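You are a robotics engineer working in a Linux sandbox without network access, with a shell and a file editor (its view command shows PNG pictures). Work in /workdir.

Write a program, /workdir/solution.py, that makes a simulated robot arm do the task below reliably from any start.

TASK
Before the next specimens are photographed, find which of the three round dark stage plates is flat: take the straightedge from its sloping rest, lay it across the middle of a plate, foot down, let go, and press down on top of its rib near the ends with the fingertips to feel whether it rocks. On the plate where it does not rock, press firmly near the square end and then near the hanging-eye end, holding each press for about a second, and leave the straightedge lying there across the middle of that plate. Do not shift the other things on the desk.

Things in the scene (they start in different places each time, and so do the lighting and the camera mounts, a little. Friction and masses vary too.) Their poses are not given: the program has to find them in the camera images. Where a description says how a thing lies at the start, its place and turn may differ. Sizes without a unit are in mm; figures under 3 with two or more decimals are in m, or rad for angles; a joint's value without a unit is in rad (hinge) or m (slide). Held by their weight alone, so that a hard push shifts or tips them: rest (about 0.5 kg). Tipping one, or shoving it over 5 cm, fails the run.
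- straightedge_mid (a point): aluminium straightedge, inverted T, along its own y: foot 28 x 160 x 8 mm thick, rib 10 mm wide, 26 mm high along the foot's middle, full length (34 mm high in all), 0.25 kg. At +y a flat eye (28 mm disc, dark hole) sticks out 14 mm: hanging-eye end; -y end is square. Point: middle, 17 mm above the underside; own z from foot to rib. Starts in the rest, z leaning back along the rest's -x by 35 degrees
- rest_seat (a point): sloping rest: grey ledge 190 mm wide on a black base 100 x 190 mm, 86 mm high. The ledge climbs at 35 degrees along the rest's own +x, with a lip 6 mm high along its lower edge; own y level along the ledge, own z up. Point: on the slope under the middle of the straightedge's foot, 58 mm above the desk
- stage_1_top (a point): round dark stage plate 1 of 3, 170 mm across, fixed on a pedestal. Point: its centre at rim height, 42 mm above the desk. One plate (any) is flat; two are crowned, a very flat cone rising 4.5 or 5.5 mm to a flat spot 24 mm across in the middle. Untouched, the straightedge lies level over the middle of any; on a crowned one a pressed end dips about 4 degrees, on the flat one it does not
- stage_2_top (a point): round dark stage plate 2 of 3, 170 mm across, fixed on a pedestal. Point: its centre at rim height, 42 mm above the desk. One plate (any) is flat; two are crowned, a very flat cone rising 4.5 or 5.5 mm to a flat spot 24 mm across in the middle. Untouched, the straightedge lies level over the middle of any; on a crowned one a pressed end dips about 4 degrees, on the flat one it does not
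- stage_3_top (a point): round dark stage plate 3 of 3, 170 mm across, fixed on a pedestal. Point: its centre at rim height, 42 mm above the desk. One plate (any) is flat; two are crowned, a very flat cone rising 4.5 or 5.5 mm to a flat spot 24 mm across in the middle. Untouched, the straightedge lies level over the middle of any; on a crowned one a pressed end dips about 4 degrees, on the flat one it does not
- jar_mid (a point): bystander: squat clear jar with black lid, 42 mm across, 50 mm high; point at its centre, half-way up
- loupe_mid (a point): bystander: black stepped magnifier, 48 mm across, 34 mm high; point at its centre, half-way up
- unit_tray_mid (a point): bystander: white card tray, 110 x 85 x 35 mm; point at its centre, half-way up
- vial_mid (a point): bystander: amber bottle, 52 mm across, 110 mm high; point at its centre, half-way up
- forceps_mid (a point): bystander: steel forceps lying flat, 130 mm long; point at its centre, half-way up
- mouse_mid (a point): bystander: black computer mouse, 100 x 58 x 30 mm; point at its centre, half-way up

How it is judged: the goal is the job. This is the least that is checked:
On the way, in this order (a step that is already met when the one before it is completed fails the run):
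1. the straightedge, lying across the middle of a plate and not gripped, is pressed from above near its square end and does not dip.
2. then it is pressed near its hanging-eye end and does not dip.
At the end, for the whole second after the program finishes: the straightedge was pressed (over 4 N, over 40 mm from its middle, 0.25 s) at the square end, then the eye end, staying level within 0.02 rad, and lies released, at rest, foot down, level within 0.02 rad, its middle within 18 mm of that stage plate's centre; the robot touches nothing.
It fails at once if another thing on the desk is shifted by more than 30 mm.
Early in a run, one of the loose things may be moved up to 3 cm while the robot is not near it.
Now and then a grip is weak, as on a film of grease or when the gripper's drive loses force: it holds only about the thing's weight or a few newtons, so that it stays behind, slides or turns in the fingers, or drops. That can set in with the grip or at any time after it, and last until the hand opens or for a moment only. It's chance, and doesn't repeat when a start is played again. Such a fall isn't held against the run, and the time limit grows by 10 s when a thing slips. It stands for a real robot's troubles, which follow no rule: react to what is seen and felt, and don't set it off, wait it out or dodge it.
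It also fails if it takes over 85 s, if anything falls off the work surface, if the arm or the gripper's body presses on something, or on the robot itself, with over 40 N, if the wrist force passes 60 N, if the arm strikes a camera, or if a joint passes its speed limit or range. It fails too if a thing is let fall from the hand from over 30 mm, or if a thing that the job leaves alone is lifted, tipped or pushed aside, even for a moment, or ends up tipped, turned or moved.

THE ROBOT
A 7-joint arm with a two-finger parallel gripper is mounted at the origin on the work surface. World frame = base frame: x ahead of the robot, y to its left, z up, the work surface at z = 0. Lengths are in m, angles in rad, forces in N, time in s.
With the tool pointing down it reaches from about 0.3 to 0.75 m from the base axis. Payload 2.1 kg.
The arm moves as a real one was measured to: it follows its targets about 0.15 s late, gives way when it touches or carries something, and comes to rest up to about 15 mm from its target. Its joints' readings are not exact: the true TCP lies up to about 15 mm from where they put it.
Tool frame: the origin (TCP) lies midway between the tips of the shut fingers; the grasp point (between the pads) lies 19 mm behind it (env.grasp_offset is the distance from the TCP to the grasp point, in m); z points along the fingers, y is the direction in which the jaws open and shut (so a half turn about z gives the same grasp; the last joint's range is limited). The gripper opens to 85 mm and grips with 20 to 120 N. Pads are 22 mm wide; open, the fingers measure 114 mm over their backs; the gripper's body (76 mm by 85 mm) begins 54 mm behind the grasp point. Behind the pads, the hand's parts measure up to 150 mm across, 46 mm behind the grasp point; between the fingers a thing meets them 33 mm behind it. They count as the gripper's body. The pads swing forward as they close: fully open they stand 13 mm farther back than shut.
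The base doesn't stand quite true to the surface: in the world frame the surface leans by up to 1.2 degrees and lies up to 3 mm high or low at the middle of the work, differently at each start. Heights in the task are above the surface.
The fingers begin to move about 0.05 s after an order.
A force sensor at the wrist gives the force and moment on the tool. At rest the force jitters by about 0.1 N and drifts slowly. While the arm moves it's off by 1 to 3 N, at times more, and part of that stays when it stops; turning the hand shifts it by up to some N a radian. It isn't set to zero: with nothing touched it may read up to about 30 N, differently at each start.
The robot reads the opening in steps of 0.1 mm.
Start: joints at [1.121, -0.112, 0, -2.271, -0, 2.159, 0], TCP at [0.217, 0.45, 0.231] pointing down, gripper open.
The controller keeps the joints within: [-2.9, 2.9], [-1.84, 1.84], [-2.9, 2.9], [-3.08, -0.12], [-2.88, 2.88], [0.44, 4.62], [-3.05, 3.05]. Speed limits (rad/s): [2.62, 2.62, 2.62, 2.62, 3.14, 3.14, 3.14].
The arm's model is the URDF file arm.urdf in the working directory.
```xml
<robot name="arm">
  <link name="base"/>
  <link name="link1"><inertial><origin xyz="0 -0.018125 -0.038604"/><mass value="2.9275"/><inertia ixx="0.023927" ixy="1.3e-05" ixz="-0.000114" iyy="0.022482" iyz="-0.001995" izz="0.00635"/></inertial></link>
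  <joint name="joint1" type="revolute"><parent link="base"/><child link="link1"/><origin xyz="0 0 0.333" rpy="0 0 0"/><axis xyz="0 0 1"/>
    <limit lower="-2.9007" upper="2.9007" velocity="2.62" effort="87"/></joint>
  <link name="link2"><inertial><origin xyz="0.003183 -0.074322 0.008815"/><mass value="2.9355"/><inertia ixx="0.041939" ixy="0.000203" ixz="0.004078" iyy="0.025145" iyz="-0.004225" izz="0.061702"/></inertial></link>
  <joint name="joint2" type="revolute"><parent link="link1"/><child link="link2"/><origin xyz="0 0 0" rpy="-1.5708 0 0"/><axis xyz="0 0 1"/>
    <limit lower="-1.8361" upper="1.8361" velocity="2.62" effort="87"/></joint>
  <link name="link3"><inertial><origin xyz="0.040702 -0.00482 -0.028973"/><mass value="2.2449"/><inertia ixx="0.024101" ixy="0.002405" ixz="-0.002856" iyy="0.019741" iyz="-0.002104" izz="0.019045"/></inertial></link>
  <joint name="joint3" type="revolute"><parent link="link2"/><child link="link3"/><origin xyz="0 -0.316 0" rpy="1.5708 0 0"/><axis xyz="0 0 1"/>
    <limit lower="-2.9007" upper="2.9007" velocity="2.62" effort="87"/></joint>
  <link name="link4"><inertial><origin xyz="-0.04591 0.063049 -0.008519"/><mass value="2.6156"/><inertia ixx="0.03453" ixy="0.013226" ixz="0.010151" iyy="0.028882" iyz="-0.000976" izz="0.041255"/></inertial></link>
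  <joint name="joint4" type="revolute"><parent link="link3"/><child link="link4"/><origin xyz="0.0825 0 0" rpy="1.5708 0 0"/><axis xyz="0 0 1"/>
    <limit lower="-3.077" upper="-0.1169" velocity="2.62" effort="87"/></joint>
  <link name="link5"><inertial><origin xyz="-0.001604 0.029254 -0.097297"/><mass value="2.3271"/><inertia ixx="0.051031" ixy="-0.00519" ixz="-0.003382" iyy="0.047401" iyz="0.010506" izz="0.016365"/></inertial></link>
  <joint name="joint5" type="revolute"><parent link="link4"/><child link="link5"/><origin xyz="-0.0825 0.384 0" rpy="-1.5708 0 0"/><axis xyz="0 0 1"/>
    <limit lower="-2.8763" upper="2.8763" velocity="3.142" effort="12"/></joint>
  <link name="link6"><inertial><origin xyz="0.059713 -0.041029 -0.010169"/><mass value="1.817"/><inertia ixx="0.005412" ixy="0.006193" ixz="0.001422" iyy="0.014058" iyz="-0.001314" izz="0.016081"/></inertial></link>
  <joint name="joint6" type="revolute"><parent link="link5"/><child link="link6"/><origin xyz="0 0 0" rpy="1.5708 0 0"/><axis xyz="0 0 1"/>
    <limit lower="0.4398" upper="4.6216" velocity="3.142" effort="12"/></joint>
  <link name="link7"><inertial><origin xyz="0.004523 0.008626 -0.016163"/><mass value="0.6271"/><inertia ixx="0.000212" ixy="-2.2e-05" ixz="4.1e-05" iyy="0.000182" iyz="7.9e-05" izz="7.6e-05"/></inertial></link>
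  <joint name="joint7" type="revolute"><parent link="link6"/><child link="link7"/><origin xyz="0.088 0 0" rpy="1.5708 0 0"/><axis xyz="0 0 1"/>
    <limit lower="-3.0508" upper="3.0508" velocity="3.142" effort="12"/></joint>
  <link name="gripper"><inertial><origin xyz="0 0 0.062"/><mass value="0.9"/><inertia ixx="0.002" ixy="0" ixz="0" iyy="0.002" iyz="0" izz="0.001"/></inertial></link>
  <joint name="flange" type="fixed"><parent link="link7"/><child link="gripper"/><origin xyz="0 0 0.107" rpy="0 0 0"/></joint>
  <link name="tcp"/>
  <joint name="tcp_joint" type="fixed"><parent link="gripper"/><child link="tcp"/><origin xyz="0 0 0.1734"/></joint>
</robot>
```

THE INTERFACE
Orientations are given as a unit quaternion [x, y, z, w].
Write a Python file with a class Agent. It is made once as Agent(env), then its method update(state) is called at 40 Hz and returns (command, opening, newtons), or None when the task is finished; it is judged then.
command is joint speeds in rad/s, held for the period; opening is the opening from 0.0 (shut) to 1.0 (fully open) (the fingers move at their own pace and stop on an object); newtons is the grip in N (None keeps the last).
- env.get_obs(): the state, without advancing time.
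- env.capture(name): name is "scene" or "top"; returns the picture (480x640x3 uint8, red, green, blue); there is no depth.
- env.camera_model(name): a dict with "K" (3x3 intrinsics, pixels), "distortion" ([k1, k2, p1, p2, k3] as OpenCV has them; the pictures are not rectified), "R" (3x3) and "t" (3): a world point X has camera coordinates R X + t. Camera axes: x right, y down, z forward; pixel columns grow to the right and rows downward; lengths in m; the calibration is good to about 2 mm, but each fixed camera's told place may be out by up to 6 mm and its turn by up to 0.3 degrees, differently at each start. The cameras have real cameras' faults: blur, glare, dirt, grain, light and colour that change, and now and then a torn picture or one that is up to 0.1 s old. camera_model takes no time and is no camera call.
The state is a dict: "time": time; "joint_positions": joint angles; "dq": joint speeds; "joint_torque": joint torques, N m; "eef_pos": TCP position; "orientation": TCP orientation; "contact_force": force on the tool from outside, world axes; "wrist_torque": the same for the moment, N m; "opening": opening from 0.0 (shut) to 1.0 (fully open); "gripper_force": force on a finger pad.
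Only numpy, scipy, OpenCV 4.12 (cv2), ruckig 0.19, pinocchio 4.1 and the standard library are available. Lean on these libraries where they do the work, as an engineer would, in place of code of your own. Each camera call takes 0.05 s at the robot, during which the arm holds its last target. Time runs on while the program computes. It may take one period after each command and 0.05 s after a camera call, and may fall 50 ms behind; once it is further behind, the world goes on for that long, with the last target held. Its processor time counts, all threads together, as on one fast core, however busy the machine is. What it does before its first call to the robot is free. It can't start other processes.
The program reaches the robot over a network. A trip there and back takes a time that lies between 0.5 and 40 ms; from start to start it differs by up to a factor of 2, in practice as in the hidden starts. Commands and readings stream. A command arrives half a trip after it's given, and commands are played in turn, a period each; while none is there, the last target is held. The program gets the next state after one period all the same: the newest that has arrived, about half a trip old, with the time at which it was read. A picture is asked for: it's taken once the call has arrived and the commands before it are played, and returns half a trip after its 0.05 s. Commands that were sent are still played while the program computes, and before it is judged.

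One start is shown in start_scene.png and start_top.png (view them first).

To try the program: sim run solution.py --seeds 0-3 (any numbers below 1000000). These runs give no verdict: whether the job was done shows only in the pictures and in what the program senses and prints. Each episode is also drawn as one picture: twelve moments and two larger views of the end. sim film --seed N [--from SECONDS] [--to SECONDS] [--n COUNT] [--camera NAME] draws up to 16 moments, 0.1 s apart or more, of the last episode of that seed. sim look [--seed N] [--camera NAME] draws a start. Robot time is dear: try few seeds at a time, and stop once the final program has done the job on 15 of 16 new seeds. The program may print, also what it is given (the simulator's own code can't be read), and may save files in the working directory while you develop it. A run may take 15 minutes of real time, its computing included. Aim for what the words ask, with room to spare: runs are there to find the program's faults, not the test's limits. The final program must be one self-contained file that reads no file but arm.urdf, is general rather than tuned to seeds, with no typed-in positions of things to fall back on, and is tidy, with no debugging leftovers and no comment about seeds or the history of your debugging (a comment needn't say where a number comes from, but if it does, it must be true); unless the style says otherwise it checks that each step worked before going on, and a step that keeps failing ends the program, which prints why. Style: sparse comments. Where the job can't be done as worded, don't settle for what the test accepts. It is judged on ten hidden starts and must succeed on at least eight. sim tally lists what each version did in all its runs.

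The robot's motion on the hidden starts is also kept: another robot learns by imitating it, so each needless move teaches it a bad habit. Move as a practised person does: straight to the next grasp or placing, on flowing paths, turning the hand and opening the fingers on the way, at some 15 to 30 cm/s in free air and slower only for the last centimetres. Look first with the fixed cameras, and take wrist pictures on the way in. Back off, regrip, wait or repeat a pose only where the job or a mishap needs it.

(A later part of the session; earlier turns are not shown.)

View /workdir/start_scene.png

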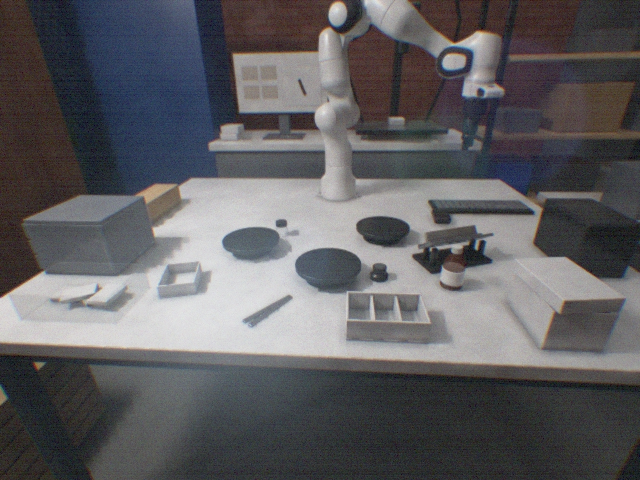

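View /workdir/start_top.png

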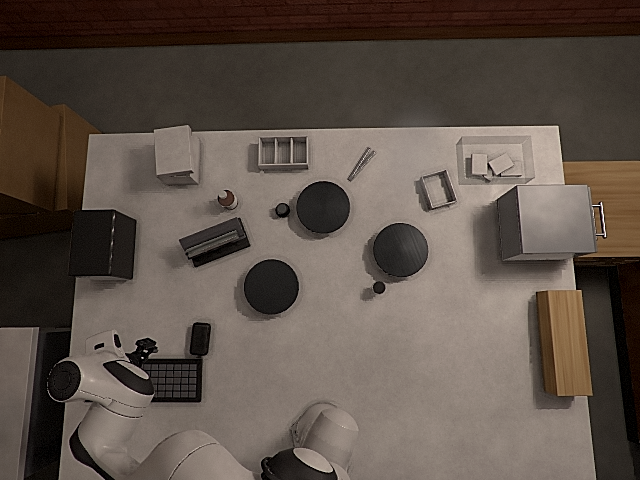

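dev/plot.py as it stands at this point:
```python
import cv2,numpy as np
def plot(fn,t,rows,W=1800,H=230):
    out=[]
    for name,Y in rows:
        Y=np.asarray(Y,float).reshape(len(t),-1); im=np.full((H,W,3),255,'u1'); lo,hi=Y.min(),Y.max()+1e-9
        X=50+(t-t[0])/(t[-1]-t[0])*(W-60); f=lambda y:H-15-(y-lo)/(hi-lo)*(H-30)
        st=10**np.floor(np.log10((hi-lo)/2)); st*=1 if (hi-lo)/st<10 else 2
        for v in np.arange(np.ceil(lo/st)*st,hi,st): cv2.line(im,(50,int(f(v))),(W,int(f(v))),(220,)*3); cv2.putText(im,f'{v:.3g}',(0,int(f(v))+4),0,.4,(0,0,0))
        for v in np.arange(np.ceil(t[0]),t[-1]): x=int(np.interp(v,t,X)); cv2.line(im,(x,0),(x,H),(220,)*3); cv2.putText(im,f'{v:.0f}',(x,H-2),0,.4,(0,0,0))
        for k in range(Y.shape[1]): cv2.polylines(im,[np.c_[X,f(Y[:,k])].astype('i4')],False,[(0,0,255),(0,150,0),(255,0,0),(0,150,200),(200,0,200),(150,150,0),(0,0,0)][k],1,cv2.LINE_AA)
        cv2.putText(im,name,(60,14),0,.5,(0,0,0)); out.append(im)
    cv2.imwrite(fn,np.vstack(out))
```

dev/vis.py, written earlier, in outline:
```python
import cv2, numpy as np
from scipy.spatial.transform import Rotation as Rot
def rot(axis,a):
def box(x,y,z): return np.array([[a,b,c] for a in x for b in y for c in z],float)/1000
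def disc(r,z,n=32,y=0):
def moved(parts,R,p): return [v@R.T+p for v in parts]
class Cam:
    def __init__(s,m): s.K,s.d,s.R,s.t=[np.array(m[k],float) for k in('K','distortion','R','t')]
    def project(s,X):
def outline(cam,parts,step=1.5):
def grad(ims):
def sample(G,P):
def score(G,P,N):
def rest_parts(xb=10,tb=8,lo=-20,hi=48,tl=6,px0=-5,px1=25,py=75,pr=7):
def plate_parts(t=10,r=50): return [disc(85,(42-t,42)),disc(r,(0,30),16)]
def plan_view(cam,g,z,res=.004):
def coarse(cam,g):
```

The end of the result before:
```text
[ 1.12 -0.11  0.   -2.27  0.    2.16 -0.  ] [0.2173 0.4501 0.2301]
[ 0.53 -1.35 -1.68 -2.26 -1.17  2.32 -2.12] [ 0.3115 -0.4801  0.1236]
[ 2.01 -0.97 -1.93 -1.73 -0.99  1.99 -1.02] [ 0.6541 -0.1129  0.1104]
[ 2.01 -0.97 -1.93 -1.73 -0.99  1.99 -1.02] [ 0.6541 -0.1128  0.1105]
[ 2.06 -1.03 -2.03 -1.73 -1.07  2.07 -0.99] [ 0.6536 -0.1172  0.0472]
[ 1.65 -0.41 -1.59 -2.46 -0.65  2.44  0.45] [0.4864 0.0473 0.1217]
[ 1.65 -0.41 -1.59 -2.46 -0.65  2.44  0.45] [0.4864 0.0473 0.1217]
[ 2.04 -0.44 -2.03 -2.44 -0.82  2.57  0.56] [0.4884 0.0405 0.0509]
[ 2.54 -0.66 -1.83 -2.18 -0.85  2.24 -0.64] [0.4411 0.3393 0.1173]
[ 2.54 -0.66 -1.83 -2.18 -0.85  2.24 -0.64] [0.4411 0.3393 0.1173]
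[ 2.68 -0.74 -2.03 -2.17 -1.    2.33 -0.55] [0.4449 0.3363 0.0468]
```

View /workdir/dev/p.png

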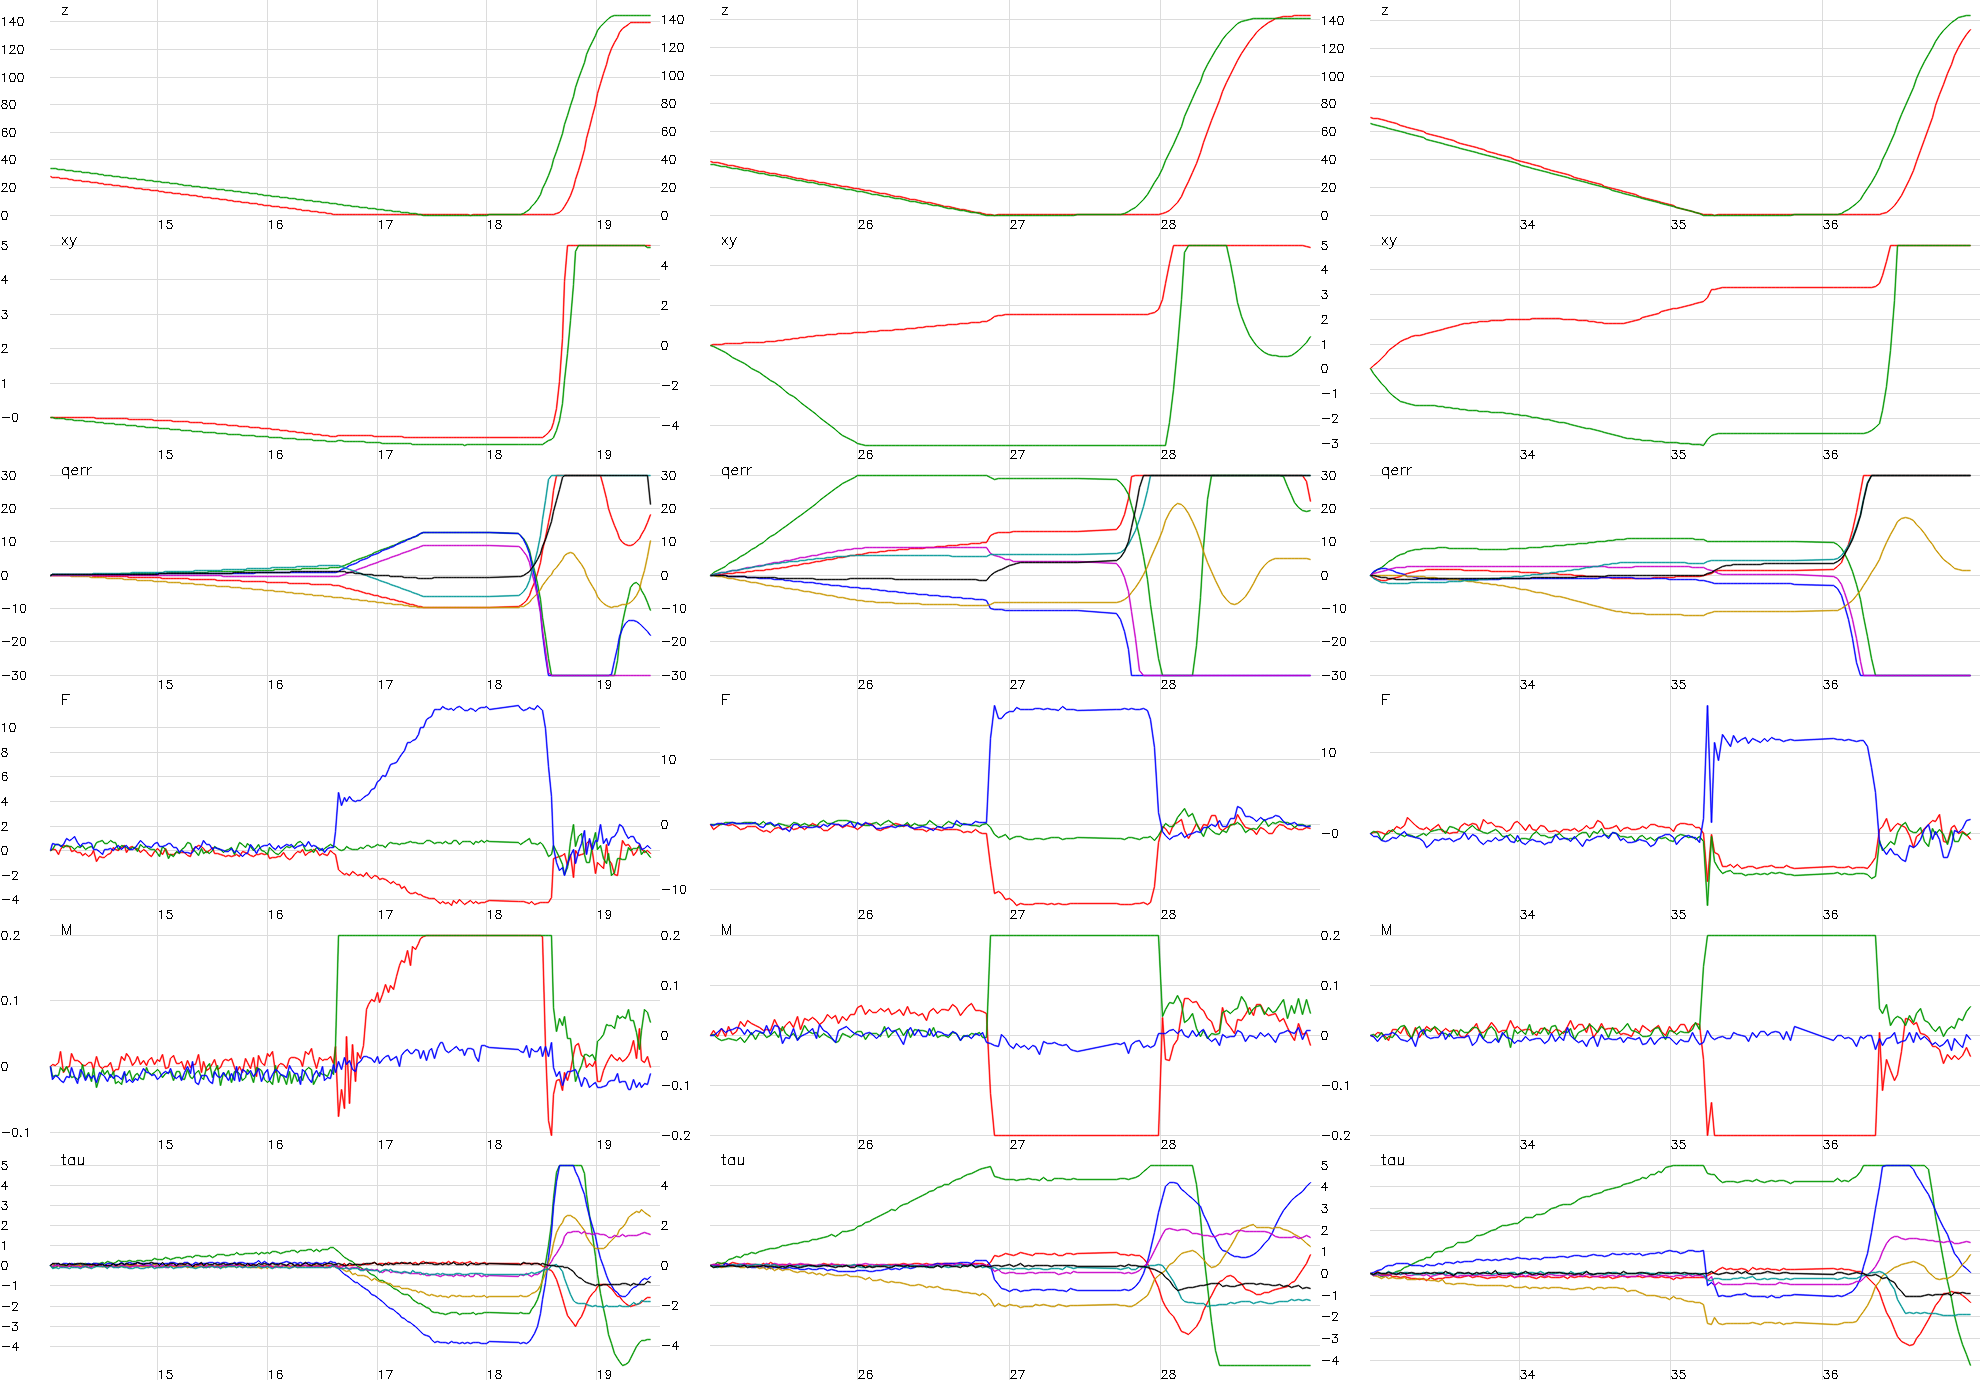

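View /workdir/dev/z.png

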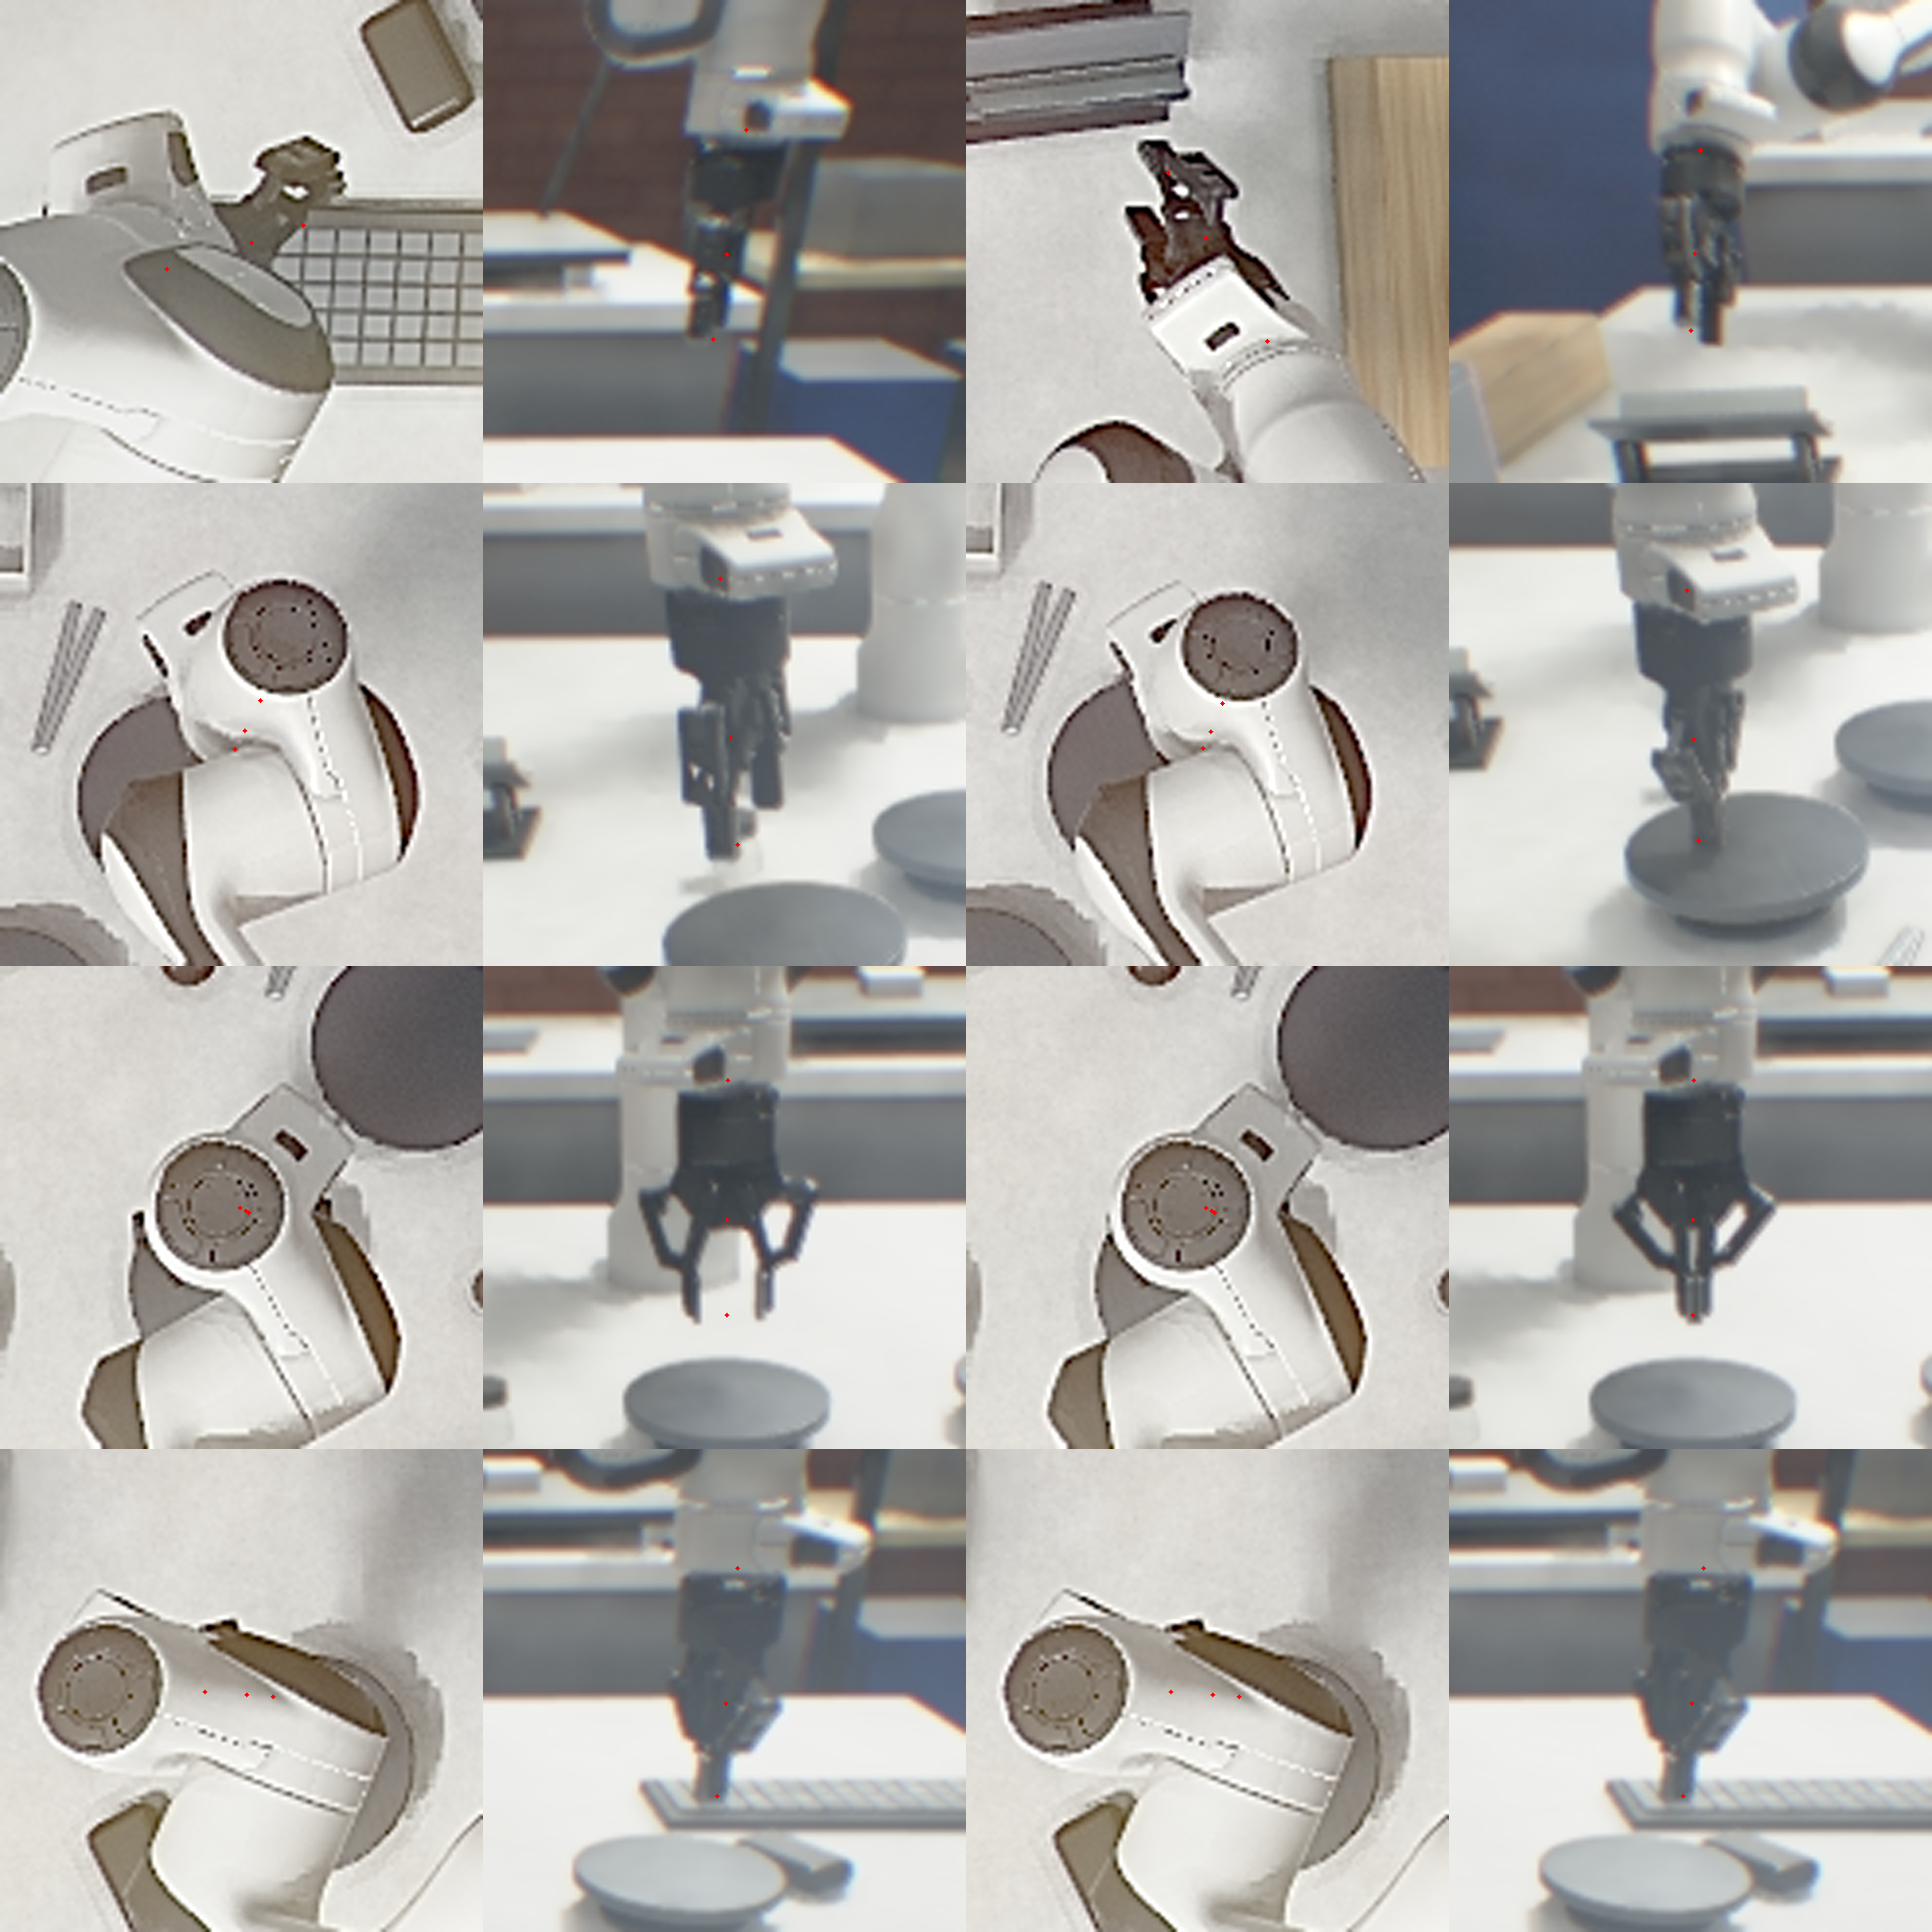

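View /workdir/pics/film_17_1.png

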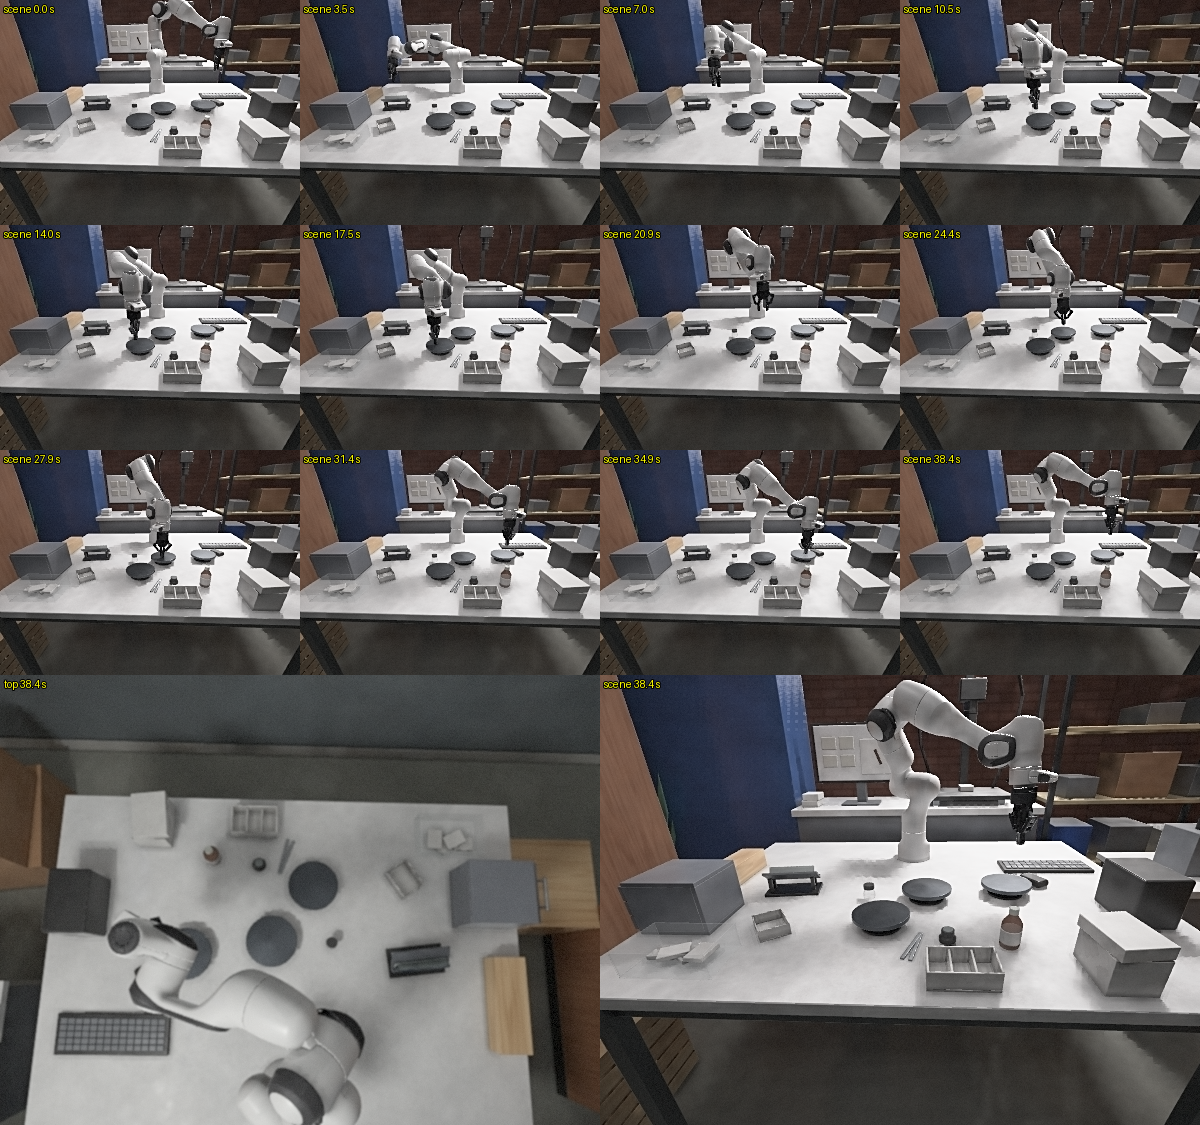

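```bash
cd /workdir; cat > dev/t4.py <<'E'
import sys;sys.path.insert(0,'dev')
from plot import *; from vis import *; import pickle
d=pickle.load(open('dev/data/e000.pkl','rb')); L=d['log']; A=lambda k:np.array([l[k] for l in L]); t=A('time')
q,qt,dq=A('joint_positions'),A('qt'),A('dq'); F=A('contact_force'); 
print(np.unique(np.diff(t).round(3),return_counts=True))
free=(t>3)&(F[:,2]-F[0,2]<3)
for j in range(7):
    b=[]
    for k in range(0,5):
        e=np.roll(qt[:,j],k)-q[:,j]; m=free&(abs(dq[:,j])>.015)
        X=np.c_[dq[:,j],np.sign(dq[:,j]),np.ones(len(t)),np.gradient(dq[:,j])/.025]; c=np.linalg.lstsq(X[m],e[m],rcond=None)[0]; b.append((np.std((e-X@c)[m]),k,*c))
    print(j,np.round(min(b),4), np.round(b[1],4))
ims=[]
for j in range(7):
    im=np.full((400,480,3),255,'u1'); e=np.roll(qt[:,j],1)-q[:,j]; e-=np.median(e[free])
    for a,b in zip(dq[free,j],e[free]): cv2.circle(im,(int(240+a*800),int(200-b*3000)),1,(0,0,0))
    for k in range(-6,7): cv2.line(im,(0,200+30*k),(480,200+30*k),(200,200,255))
    ims.append(im)
cv2.imwrite('dev/p.png',np.vstack([np.hstack(ims[:4]),np.hstack(ims[3:])]))
print(A('opening')[(t>9.1)&(t<10.1)].round(3))
E
python3 dev/t4.py
cat > dev/t5.py <<'E'
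import sys;sys.path.insert(0,'dev')
from vis import *; import pickle
d=pickle.load(open('dev/data/e000.pkl','rb'))
def link(a,b,w,t):
    return np.vstack([box((-w,w),(p[0]-t,p[0]+t),(p[1]-t,p[1]+t)) for p in(a,b)])
def hand(op,rb=37.5,zb=-116,zt=-170,wb=30,hb=36,zp=-73,wk=19,wc=13,tp=7.5,tk=4,tc=4.5,tip=0):
    y=42.5*op-5.; h=np.sqrt(57**2-y*y); s=y/57; c=h/57
    piv=np.array([12.7,-101.]); f=piv+[y,h]
    a=np.arcsin(s)-np.arcsin(37.5/57)
    dr=np.array([30.6,-107.5]); k=dr+[31.5*np.cos(a)-4*np.sin(a),-31.5*np.sin(a)-4*np.cos(a)]
    fo=f+[17.9,-6.5]
    P=[box((-11,11),(42.5*op,42.5*op+tp),(f[1]+6,f[1]+44+tip)),link(piv,f,wk-tk*0,tk),link(dr,k,wc,tc+1),link(k,fo,wc,tc),np.vstack([link(f,fo,wc,tc),box((-11,11),(42.5*op+2,42.5*op+tp),(f[1]+12,f[1]+12))])]
    return P+[p*[1,-1,1] for p in P]+[disc(rb,(zt,zb),16),np.vstack([box((-wb,wb),(-hb,hb),(zb,zb+10)),box((-wk,wk),(-18,18),(-90,-90))])]
def align(G,P,N,r=6,st=1.):
    s=np.arange(-r,r+.01,st); S=np.stack(np.meshgrid(s,s),-1).reshape(-1,1,2)
    sc=score(G,P[None]+S,N); return S[sc.argmax(),0],sc.max()
def fine(G,P,N,r=6):
    a,_=align(G,P,N,r); b,s=align(G,P+a,N,.8,.2); return a+b,s
if __name__=='__main__':
  o=[]
  for i,n in [(1,'top')]+[(i,'scene') for i in(1,2,3,4,5,6,8)]+[(i,'top') for i in (0,2,5,8)]:
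    p=d['pics'][i]
    c=Cam(d['cams'][n]); X=p['st']['eef_pos']; R=Rot.from_quat(p['st']['orientation']).as_matrix()
    cap=len(o)>=8; G=grad(p[n])[1]
    if cap:
        b=max((fine(G,*outline(c,moved([disc(r,(-z,))],R,X)),4)[1],r,z) for r in range(30,42) for z in (350,360,370)); print(b)
    P,N=outline(c,moved([disc(b[1],(-360,))] if cap else hand(p['st']['opening']),R,X),1); s,sc=fine(G,P,N); P=P+s; u,v=P.mean(0).astype(int); print(i,n,s,sc)
    im=cv2.copyMakeBorder(np.mean(p[n],0),99,99,99,99,0)[v+99-40:v+99+40,u+99-30:u+99+30,::-1]; im=(im/np.percentile(im,98))**.6*240
    im=cv2.resize(im,None,fx=8,fy=8,interpolation=cv2.INTER_CUBIC).clip(0,255).astype('u1')
    for x in P: cv2.circle(im,tuple(((x-[u-30,v-40]+.5)*8).astype(int).tolist()),1,(0,0,255),-1)
    o.append(im)
  cv2.imwrite('dev/z.png',np.vstack([np.hstack(o[i:i+4]) for i in range(0,12,4)]))
E
python3 dev/t5.py
```

View /workdir/dev/p.png

View /workdir/dev/z.png

```text
(array([0.025, 0.25 , 0.258]), array([1368,    2,    9]))
0 [ 0.009   4.      0.0989  0.0153 -0.0042  0.0041] [ 0.0107  1.      0.1663  0.0163 -0.0035  0.0133]
1 [ 1.320e-02  4.000e+00  2.023e-01  1.340e-02 -9.000e-04  1.710e-02] [1.710e-02 1.000e+00 2.448e-01 1.590e-02 5.000e-04 2.930e-02]
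2 [8.000e-03 4.000e+00 1.067e-01 5.200e-03 1.600e-03 4.700e-03] [0.0107 1.     0.1636 0.0091 0.0033 0.0133]
3 [ 1.220e-02  4.000e+00  1.446e-01  2.000e-04 -9.100e-02  6.800e-03] [ 0.0145  1.      0.2114  0.001  -0.0906  0.0167]
4 [ 4.000e-03  4.000e+00  1.139e-01  1.860e-02 -2.900e-03  4.200e-03] [ 0.0054  1.      0.1609  0.0216 -0.0017  0.0128]
5 [ 9.600e-03  4.000e+00  1.121e-01  2.420e-02 -1.040e-02  3.500e-03] [ 0.0107  1.      0.1725  0.025  -0.0108  0.0114]
6 [9.50e-03 4.00e+00 1.05e-01 2.80e-02 1.20e-03 5.60e-03] [0.0105 1.     0.1757 0.0283 0.0016 0.0156]
[1.    1.    0.983 0.948 0.909 0.87  0.831 0.789 0.749 0.707 0.663 0.619
 0.575 0.529 0.484 0.438 0.393 0.346 0.298 0.253 0.206 0.159 0.113 0.
 0.    0.    0.    0.   ]
1 top [-5.4  0.2] 0.4751873979007452
1 scene [1.4 2. ] 0.437073689798138
2 scene [2.2 1.4] 0.5275315728121571
3 scene [ 1.4 -0.6] 0.4257350009248582
4 scene [1.4 0.8] 0.43961005977612133
5 scene [-2.22044605e-16  2.60000000e+00] 0.6610169115950867
6 scene [-2.22044605e-16  2.60000000e+00] 0.6317110275296853
8 scene [-1.4  1. ] 0.5001528047800207
(np.float64(0.5437295695505727), 33, 350)
0 top [ 2.2 -1.6] 0.5410140841003328
(np.float64(0.9692751502434834), 33, 360)
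2 top [-3.4  2.6] 0.9681647080921936
(np.float64(0.9508812728172734), 33, 370)
5 top [-1.8  1.6] 0.9502339108642742
(np.float64(0.9329057242744844), 32, 370)
8 top [-0.4  1.2] 0.9271055086878037
```

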